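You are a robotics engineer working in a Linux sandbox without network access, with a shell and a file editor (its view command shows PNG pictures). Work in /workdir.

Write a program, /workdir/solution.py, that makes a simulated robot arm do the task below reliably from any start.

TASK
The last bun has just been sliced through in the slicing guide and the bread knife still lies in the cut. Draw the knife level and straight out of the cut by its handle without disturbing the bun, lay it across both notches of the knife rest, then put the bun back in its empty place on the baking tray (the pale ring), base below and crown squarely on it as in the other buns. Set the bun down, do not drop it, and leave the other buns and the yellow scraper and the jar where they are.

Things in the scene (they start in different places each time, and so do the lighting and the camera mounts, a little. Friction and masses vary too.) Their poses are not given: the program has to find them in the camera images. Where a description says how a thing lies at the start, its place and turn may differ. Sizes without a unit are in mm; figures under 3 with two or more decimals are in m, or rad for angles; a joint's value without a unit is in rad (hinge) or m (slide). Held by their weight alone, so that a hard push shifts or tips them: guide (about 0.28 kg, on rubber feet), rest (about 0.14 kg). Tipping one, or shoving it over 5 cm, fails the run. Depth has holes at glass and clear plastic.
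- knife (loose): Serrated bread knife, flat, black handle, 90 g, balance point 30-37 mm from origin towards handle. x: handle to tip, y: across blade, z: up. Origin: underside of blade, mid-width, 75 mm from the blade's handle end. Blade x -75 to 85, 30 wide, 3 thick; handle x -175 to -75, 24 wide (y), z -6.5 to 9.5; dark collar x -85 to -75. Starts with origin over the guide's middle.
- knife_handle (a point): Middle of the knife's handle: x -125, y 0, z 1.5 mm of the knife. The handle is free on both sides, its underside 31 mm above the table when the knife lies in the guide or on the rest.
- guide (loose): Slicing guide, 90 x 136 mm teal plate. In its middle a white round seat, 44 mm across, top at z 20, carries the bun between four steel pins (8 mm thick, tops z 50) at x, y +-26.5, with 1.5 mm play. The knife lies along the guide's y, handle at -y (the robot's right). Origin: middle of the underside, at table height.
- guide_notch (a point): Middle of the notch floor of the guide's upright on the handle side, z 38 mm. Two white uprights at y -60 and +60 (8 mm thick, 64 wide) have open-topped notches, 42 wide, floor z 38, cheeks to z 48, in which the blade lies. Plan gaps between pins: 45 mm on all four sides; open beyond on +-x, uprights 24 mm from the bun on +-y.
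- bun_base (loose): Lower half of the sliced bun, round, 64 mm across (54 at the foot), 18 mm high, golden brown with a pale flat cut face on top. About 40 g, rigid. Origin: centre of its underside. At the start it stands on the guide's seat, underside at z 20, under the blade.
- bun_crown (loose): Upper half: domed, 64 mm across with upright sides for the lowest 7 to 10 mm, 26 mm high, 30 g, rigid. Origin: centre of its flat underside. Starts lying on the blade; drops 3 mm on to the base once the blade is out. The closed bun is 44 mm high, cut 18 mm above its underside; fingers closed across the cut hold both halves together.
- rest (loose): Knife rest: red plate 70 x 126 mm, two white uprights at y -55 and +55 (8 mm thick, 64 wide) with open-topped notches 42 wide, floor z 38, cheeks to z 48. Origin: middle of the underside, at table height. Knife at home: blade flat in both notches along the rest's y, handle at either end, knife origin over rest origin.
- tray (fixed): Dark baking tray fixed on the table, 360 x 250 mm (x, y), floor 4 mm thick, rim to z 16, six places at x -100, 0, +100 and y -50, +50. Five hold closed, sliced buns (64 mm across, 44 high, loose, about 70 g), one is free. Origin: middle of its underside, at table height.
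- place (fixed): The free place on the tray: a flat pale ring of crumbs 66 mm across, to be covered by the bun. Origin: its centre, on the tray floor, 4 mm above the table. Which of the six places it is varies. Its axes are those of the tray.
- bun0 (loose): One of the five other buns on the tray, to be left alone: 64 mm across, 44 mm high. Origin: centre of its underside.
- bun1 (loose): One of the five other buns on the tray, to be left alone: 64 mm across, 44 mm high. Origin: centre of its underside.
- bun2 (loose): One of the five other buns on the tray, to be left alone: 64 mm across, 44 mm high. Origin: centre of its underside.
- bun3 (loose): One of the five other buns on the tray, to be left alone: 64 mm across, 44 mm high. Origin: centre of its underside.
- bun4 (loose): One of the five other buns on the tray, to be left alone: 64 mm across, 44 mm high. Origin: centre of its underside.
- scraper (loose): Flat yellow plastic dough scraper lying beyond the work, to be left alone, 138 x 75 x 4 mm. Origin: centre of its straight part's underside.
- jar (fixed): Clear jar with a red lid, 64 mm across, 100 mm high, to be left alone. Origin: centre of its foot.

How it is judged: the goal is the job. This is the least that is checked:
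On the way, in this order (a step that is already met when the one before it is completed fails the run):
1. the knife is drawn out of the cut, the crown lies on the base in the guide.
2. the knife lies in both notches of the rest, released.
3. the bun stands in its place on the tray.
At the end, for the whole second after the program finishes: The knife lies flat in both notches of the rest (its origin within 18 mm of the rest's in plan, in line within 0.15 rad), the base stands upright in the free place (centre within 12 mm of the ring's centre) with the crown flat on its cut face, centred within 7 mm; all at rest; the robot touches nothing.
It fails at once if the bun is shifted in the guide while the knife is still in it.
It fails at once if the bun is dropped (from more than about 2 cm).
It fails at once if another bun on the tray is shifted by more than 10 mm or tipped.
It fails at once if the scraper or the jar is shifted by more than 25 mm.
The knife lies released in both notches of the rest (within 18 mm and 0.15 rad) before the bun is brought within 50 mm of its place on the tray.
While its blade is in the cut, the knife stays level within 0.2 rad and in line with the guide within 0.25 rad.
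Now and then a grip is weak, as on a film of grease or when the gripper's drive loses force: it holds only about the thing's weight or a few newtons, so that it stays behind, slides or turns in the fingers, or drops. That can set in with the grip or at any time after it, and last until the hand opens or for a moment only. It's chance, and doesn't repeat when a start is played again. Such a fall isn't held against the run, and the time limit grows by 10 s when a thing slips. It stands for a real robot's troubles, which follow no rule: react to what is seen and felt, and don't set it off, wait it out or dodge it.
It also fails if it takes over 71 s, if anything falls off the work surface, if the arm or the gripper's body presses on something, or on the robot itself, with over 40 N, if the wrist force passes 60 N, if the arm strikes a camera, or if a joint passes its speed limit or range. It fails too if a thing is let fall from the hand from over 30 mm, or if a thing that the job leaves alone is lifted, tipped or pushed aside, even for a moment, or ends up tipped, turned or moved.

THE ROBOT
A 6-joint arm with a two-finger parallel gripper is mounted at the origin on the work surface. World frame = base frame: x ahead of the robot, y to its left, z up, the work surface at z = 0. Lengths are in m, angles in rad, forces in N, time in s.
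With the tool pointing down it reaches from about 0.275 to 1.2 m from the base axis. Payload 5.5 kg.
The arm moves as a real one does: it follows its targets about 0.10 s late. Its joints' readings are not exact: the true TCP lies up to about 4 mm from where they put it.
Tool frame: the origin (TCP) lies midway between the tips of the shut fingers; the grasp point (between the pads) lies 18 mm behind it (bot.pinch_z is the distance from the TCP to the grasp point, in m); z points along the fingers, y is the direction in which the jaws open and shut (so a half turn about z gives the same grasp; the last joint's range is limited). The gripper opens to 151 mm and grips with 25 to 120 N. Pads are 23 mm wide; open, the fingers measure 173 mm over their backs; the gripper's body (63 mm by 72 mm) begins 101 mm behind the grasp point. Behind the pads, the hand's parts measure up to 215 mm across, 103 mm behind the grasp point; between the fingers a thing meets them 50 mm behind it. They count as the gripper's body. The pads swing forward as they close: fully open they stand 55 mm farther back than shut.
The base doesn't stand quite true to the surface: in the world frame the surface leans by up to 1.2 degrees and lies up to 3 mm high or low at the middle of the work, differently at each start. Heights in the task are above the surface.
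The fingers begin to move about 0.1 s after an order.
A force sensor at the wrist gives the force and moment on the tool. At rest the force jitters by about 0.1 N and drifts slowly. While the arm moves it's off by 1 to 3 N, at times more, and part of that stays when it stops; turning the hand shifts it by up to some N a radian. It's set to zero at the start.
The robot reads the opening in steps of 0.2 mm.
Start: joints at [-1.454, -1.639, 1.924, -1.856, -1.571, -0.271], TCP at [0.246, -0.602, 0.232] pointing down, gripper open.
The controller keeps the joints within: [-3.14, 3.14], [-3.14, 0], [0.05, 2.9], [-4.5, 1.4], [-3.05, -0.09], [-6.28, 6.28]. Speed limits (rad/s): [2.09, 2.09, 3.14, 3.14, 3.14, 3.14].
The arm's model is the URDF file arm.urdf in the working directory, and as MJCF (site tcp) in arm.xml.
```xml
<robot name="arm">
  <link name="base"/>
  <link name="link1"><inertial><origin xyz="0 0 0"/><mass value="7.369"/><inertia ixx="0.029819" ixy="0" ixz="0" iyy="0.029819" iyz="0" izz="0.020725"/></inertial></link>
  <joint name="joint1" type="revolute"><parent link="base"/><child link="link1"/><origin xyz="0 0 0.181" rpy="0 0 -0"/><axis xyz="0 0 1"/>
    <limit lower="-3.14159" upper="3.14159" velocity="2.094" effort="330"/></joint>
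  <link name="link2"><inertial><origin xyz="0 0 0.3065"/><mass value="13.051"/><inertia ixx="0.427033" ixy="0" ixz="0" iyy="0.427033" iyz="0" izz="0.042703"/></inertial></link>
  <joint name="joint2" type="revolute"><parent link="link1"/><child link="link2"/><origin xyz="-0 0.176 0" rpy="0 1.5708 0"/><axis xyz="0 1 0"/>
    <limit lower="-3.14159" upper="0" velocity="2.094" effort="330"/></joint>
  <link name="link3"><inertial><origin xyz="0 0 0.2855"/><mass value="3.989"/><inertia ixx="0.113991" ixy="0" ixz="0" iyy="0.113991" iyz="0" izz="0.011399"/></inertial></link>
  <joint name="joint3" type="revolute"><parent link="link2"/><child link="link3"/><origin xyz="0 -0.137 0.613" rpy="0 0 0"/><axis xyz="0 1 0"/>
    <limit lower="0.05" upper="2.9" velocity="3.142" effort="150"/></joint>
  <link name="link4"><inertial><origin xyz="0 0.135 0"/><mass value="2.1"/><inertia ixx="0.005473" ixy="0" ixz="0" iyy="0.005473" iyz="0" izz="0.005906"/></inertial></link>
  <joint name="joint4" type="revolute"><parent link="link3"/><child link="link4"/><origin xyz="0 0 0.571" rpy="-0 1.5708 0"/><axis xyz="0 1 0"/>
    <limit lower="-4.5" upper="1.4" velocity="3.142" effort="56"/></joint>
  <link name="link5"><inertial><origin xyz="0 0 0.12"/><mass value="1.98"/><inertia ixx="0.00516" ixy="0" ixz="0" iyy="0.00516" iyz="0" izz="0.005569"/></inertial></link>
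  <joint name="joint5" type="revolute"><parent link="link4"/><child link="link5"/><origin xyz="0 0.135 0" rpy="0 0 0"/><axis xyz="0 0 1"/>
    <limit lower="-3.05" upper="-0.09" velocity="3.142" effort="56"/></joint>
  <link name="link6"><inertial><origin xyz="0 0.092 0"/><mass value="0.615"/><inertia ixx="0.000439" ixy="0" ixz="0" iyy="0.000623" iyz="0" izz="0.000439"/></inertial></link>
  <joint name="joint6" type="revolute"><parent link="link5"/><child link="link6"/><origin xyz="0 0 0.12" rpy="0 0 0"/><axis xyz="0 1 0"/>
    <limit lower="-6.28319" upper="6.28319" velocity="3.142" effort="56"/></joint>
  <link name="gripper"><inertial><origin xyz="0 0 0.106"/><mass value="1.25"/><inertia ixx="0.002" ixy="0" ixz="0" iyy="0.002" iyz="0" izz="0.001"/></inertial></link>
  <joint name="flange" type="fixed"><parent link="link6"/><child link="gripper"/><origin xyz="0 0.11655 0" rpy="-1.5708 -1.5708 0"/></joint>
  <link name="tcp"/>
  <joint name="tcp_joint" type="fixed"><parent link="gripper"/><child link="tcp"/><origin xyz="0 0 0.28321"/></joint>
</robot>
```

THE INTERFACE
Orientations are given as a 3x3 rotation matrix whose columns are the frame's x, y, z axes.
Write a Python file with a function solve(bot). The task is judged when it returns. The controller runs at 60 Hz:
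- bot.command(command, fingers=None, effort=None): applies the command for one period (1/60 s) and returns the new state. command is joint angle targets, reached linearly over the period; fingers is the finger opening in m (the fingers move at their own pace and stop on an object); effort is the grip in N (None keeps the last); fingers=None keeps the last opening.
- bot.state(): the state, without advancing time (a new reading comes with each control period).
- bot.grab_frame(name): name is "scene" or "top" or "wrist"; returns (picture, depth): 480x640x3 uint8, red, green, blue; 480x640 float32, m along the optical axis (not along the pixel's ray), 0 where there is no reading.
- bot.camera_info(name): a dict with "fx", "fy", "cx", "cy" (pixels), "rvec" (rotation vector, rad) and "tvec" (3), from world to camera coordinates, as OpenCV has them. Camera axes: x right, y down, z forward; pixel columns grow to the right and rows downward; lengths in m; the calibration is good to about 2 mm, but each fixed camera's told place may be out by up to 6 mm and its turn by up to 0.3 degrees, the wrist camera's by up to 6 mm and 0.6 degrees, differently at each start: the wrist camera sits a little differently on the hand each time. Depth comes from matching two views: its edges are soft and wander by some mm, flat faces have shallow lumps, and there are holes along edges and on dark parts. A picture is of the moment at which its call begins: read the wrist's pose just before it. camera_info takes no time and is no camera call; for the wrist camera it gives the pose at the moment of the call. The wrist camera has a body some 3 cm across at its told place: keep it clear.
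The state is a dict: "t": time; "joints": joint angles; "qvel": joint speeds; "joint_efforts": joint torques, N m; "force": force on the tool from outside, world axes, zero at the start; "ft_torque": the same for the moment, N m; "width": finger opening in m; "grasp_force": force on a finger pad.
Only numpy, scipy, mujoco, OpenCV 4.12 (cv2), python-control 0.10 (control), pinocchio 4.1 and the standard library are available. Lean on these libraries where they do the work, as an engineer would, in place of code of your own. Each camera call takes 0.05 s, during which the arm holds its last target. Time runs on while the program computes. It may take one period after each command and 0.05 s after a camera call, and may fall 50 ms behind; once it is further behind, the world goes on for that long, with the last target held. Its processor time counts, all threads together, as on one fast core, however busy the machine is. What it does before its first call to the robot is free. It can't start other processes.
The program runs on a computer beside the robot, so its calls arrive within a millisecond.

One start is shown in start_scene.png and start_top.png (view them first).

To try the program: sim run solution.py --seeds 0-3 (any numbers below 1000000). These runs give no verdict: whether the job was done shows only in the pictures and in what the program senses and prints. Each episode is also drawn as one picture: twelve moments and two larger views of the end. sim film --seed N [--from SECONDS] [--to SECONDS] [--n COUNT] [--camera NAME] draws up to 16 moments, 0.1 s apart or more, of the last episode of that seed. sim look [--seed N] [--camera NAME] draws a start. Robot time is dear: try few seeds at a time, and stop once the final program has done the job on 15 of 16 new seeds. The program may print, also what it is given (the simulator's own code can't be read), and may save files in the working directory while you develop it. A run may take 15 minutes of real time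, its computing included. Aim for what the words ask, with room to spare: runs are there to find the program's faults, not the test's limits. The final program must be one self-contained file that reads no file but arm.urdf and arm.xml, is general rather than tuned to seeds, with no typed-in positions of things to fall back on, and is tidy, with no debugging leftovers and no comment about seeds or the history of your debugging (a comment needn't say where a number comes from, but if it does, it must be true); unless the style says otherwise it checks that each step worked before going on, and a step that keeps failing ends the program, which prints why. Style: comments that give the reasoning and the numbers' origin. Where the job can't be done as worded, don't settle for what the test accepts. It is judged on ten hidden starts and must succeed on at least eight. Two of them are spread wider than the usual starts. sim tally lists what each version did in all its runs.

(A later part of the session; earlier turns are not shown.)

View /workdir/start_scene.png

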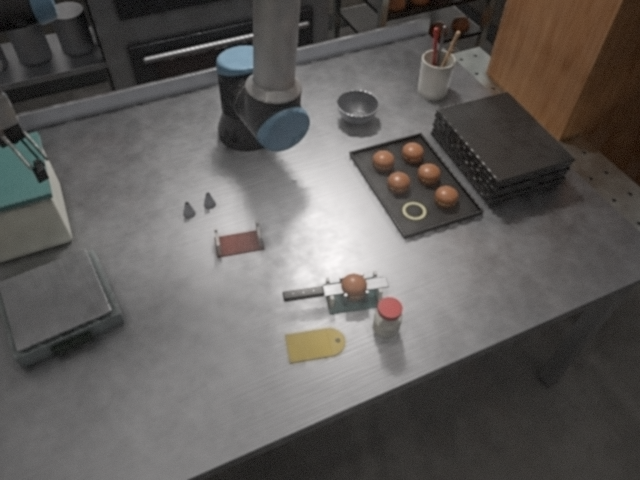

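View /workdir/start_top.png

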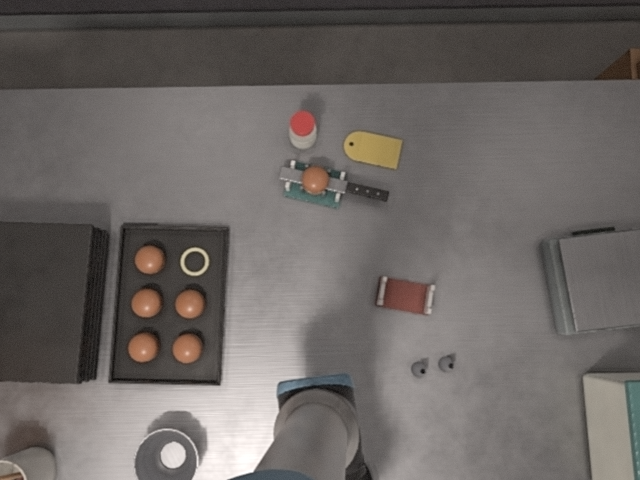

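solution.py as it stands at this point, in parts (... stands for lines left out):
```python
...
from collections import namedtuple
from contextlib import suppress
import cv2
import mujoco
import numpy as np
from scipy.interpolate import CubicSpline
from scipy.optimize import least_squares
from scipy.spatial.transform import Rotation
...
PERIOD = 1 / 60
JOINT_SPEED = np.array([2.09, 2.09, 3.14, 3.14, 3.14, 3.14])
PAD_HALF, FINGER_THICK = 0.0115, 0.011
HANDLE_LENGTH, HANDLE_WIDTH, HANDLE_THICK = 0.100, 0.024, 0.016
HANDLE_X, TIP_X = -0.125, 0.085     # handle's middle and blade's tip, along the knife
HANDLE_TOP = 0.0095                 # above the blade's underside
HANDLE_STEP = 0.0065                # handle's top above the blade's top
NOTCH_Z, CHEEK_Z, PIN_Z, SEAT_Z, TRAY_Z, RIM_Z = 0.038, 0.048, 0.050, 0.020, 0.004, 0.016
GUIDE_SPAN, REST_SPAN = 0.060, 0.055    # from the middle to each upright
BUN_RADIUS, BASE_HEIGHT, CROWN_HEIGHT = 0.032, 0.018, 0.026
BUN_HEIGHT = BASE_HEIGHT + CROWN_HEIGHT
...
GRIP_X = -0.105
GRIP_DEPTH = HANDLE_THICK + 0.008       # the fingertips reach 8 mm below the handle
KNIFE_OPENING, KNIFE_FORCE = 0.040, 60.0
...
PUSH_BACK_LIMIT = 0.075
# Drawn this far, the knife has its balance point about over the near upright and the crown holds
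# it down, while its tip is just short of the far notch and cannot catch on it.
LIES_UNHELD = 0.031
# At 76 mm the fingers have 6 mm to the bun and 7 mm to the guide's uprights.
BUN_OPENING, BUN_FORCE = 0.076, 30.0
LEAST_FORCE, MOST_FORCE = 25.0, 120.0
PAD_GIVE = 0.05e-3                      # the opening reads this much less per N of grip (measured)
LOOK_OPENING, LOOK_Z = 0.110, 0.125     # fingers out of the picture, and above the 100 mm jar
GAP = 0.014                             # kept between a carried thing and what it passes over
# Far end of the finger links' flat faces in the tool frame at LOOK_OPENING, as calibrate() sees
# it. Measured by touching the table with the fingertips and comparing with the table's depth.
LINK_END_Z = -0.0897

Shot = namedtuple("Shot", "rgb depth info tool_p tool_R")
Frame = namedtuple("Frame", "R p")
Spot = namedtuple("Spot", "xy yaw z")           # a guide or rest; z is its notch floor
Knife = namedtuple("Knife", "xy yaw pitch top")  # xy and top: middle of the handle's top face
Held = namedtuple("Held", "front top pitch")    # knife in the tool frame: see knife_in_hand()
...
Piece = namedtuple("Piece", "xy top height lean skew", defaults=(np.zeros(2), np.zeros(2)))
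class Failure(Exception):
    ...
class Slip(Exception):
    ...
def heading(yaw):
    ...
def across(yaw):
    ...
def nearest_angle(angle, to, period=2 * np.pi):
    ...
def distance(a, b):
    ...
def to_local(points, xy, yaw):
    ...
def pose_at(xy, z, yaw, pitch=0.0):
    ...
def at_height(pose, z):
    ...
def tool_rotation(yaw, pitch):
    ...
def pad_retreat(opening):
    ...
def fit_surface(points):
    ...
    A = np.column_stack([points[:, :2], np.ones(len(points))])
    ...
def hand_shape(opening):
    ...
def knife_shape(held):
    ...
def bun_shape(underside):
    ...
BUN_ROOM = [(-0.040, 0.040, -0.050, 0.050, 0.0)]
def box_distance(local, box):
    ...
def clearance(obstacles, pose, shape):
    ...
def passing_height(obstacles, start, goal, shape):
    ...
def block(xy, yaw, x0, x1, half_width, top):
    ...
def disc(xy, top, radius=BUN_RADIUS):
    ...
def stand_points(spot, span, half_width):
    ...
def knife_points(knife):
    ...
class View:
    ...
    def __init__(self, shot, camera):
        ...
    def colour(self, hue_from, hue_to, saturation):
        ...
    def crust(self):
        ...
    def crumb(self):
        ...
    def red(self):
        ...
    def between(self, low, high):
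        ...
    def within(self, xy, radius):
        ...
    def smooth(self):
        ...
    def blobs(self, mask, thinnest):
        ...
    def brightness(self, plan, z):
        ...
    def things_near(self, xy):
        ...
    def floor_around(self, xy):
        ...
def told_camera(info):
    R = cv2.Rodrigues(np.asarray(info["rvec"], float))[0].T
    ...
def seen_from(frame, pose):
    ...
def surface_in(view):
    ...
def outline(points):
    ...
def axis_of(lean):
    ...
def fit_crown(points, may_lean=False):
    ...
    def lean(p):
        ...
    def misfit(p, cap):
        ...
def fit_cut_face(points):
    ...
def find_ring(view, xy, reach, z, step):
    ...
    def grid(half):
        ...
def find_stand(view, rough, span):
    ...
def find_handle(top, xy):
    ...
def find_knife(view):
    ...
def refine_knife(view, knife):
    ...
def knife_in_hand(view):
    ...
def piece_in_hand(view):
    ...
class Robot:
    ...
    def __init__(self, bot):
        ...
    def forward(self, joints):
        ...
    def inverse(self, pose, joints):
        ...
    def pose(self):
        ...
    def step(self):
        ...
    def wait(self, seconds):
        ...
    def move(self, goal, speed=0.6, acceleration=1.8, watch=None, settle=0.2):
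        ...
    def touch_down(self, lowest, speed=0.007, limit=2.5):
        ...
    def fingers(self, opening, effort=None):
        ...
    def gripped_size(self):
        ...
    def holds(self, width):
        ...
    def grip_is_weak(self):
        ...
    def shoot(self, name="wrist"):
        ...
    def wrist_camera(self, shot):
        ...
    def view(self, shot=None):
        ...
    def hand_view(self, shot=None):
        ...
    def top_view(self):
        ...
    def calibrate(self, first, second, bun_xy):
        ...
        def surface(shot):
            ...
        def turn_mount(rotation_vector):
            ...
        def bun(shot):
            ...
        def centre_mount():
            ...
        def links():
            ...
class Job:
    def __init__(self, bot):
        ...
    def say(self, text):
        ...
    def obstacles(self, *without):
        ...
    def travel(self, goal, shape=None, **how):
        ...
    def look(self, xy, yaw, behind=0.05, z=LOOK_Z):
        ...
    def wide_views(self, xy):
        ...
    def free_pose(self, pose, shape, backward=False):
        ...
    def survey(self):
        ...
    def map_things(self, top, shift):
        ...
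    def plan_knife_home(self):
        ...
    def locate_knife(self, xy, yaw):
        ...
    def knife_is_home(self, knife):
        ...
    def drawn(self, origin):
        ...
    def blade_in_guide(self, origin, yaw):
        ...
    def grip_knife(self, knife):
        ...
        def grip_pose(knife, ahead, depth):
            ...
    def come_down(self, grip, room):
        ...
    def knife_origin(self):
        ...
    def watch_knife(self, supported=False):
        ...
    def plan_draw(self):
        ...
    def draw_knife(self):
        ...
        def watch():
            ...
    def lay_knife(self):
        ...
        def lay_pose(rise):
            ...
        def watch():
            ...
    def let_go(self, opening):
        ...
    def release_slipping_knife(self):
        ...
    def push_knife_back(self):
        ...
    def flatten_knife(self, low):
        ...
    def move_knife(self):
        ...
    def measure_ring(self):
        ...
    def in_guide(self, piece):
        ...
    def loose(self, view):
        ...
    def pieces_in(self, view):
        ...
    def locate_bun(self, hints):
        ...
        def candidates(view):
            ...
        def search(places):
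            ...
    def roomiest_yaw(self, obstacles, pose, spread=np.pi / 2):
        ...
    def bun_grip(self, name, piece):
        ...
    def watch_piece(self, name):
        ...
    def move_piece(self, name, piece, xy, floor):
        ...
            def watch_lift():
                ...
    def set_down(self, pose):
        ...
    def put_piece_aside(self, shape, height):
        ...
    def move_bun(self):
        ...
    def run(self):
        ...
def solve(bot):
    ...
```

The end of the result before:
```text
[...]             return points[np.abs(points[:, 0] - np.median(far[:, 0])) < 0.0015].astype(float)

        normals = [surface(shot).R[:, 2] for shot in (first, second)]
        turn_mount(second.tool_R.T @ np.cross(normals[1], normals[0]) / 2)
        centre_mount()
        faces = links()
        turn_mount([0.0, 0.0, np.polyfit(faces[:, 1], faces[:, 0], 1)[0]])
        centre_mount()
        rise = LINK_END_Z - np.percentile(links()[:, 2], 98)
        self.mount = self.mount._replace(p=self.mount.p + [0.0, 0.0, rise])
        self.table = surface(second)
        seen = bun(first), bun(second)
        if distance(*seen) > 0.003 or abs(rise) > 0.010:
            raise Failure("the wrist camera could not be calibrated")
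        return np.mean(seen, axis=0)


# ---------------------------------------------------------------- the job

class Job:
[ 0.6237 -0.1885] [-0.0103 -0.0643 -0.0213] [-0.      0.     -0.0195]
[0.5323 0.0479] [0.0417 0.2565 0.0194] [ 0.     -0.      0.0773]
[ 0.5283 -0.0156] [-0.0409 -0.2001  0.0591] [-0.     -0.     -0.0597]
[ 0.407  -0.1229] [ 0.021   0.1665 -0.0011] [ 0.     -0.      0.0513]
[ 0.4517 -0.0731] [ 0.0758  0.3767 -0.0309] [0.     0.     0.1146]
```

```bash
cd /workdir; sed -i 's/# fingers out of the picture, and above the 100 mm jar/# fingers at the sides of the picture, and above the 100 mm jar/' solution.py; grep -n "^\s*def \|^class " solution.py | awk -F'def |\\(' '{print $2}' | sort | uniq -d; grep -n "^class\|^def solve" solution.py; wc solution.py; sed -n '/    def draw_knife/,/    def flatten_knife/p' solution.py
```

```bash
cd /workdir; sim run solution.py --seeds 2000-2007
```

```text

Exception):
__init__
watch
67:class Failure(Exception):
71:class Slip(Exception):
205:class View:
475:class Robot:
678:class Job:
1340:def solve(bot):
 1345  8275 68271 solution.py
    def draw_knife(self):
        """Pull the knife out of the cut, level and along its own length."""
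        robot = self.robot
        start, needed = self.plan_draw()
        robot.move(start, speed=0.06, acceleration=0.5, settle=0)
        front = self.held.front

        def watch():
            # Even a weak grip can finish the draw while the notch carries the blade.
            self.watch_knife(supported=True)
            drawn = self.drawn(self.knife_origin())
            if robot.grip_is_weak() and drawn < LIES_UNHELD:
                raise Slip("the grip on the knife is weak")
            if self.held.front - front > 0.003:
                if drawn < PUSH_BACK_LIMIT:
                    raise Slip("the knife stays behind in the cut")
                robot.effort = MOST_FORCE

        watch()
        for _ in range(4):
            way = needed - self.drawn(self.knife_origin())
            if way < 0.004:
                return
            pose = robot.pose
            robot.move(pose_at(pose[:2] - way * heading(pose[3]), pose[2], pose[3]),
                       speed=0.09, acceleration=0.3, watch=watch)
            watch()
        raise Slip("the knife does not follow the hand")

    def lay_knife(self):
        """Carry the knife to the rest, touch the blade down in the notches and let go."""
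        robot = self.robot
        self.watch_knife()
        self.rest_in_doubt = True
        origin, yaw = self.knife_home

        def lay_pose(rise):
            """Hand pose that has the blade level, at home, and so much above the notch floors."""
            ahead = self.held.front + 0.075
            top = [ahead, 0.0, ahead * np.tan(self.held.pitch) - self.held.top]
            tcp = np.append(origin, self.rest.z + HANDLE_TOP + rise) - tool_rotation(yaw, -self.held.pitch) @ top
            return np.array([*tcp, yaw, -self.held.pitch])

        def watch():
            # A blade that droops when it is already over the notches droops into them.
            self.watch_knife(supported=distance(robot.pose, over) < 0.004)

        shape = knife_shape(self.held) + hand_shape(HANDLE_WIDTH)
        over = lay_pose(0.0)
        over[2] = passing_height(self.obstacles(), over, over, shape)
        self.travel(over, shape, speed=0.3, acceleration=0.7, watch=watch)
        watch()
        if abs(self.held.pitch) > 0.06:
            # In a light grip the far notch turns it back to level as the hand comes down.
            self.say("the knife has drooped into the rest")
            self.held, robot.effort = self.held._replace(pitch=0.0), LEAST_FORCE
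        robot.move(lay_pose(0.003), speed=0.1, acceleration=0.5)
        robot.touch_down(lay_pose(-0.0005)[2], limit=2.0)
        self.let_go(HANDLE_WIDTH + 0.010)

    def let_go(self, opening):
        """Open a crack first, so that the thing settles between the pads, then rise clear."""
        robot = self.robot
        robot.fingers(robot.gripped_size() + 0.001)
        robot.fingers(opening)
        robot.move(at_height(robot.pose, robot.pose[2] + 0.055), speed=0.25, settle=0)

    def release_slipping_knife(self):
        """Bring a slipping knife to where it can lie, and let go so that it can be gripped anew."""
        robot = self.robot
        if self.held and robot.holds(HANDLE_WIDTH):
            self.held = knife_in_hand(robot.hand_view()) or self.held
            # The hand's height with the handle, or else the fingertips, 4 mm above the table.
            low = max(0.004, HANDLE_THICK + 0.004 - self.held.top)
            pose = robot.pose
            with suppress(Slip):    # if it falls out on the way, it is searched for all the same
                if pose[2] > NOTCH_Z + 0.005 or not self.blade_in_guide(self.knife_origin(), pose[3]):
                    self.flatten_knife(low)
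                elif self.drawn(self.knife_origin()) < PUSH_BACK_LIMIT:
                    self.push_knife_back()
                else:
                    robot.move(at_height(pose, low), speed=0.1, acceleration=0.5)
        self.let_go(KNIFE_OPENING)

    def push_knife_back(self):
        """Return a part-drawn knife to where it lies unheld. Sliding pads push on the blade's shoulders."""
        robot = self.robot
        for _ in range(3):
            way = self.drawn(self.knife_origin()) - LIES_UNHELD
            if way < 0.003:
                return
            pose = robot.pose
            robot.move(pose_at(pose[:2] + way * heading(pose[3]), pose[2], pose[3]), speed=0.08, acceleration=0.4)
            self.held = knife_in_hand(robot.hand_view()) or self.held

    def flatten_knife(self, low):
```

```text
seed 2000: ran (42.88 s, 0.07 s of it while the program computed)
  peaks (forces smoothed over 0.04 s; joint_speed as a share of its limit): {'wrist_N': 5.54, 'joint_speed': 0.69}
  printed:
      9.4 s  the grip on the knife is weak
     13.3 s  the grip on the knife is weak
     21.4 s  the knife is out of the cut
     27.0 s  the knife lies on the rest
     41.5 s  the bun stands in its place
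seed 2001: ran (38.15 s, 0.08 s of it while the program computed)
  peaks (forces smoothed over 0.04 s; joint_speed as a share of its limit): {'wrist_N': 6.25, 'joint_speed': 0.69}
  printed:
     13.6 s  the knife is out of the cut
     21.0 s  the knife lies on the rest
     36.8 s  the bun stands in its place
seed 2002: ran (37.51 s, 0.07 s of it while the program computed)
  peaks (forces smoothed over 0.04 s; joint_speed as a share of its limit): {'wrist_N': 5.8, 'joint_speed': 0.69}
  printed:
     13.4 s  the knife is out of the cut
     20.3 s  the knife lies on the rest
     36.2 s  the bun stands in its place
seed 2003: ran (47.93 s, 0.08 s of it while the program computed)
  peaks (forces smoothed over 0.04 s; joint_speed as a share of its limit): {'wrist_N': 7.15, 'joint_speed': 0.69}
  printed:
     13.6 s  the knife is out of the cut
     20.8 s  the knife lies on the rest
     27.5 s  the bun is not firmly held
     32.6 s  the bun is not firmly held
     46.6 s  the bun stands in its place
seed 2004: ran (35.02 s, 0.07 s of it while the program computed)
  peaks (forces smoothed over 0.04 s; joint_speed as a share of its limit): {'wrist_N': 5.58, 'joint_speed': 0.69}
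  printed:
     13.6 s  the knife is out of the cut
     19.4 s  the knife lies on the rest
     33.7 s  the bun stands in its place
seed 2005: ran (35.98 s, 0.07 s of it while the program computed)
  peaks (forces smoothed over 0.04 s; joint_speed as a share of its limit): {'wrist_N': 6.12, 'joint_speed': 0.69}
  printed:
     14.1 s  the knife is out of the cut
     19.5 s  the knife lies on the rest
     34.6 s  the bun stands in its place
seed 2006: ran (35.49 s, 0.07 s of it while the program computed)
  peaks (forces smoothed over 0.04 s; joint_speed as a share of its limit): {'wrist_N': 5.93, 'joint_speed': 0.69}
  printed:
     14.0 s  the knife is out of the cut
     19.8 s  the knife lies on the rest
     34.1 s  the bun stands in its place
seed 2007: ran (34.43 s, 0.08 s of it while the program computed)
  peaks (forces smoothed over 0.04 s; joint_speed as a share of its limit): {'wrist_N': 5.27, 'joint_speed': 0.69}
  printed:
     14.3 s  the knife is out of the cut
     19.7 s  the knife lies on the rest
     33.1 s  the bun stands in its place
seed 2000 drawn, picture: /workdir/pics/film_71_2000.png
seed 2001 drawn, picture: /workdir/pics/film_71_2001.png
seed 2002 drawn, picture: /workdir/pics/film_71_2002.png
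seed 2003 drawn, picture: /workdir/pics/film_71_2003.png
seed 2004 drawn, picture: /workdir/pics/film_71_2004.png
seed 2005 drawn, picture: /workdir/pics/film_71_2005.png
seed 2006 drawn, picture: /workdir/pics/film_71_2006.png
seed 2007 drawn, picture: /workdir/pics/film_71_2007.png
8 run
```

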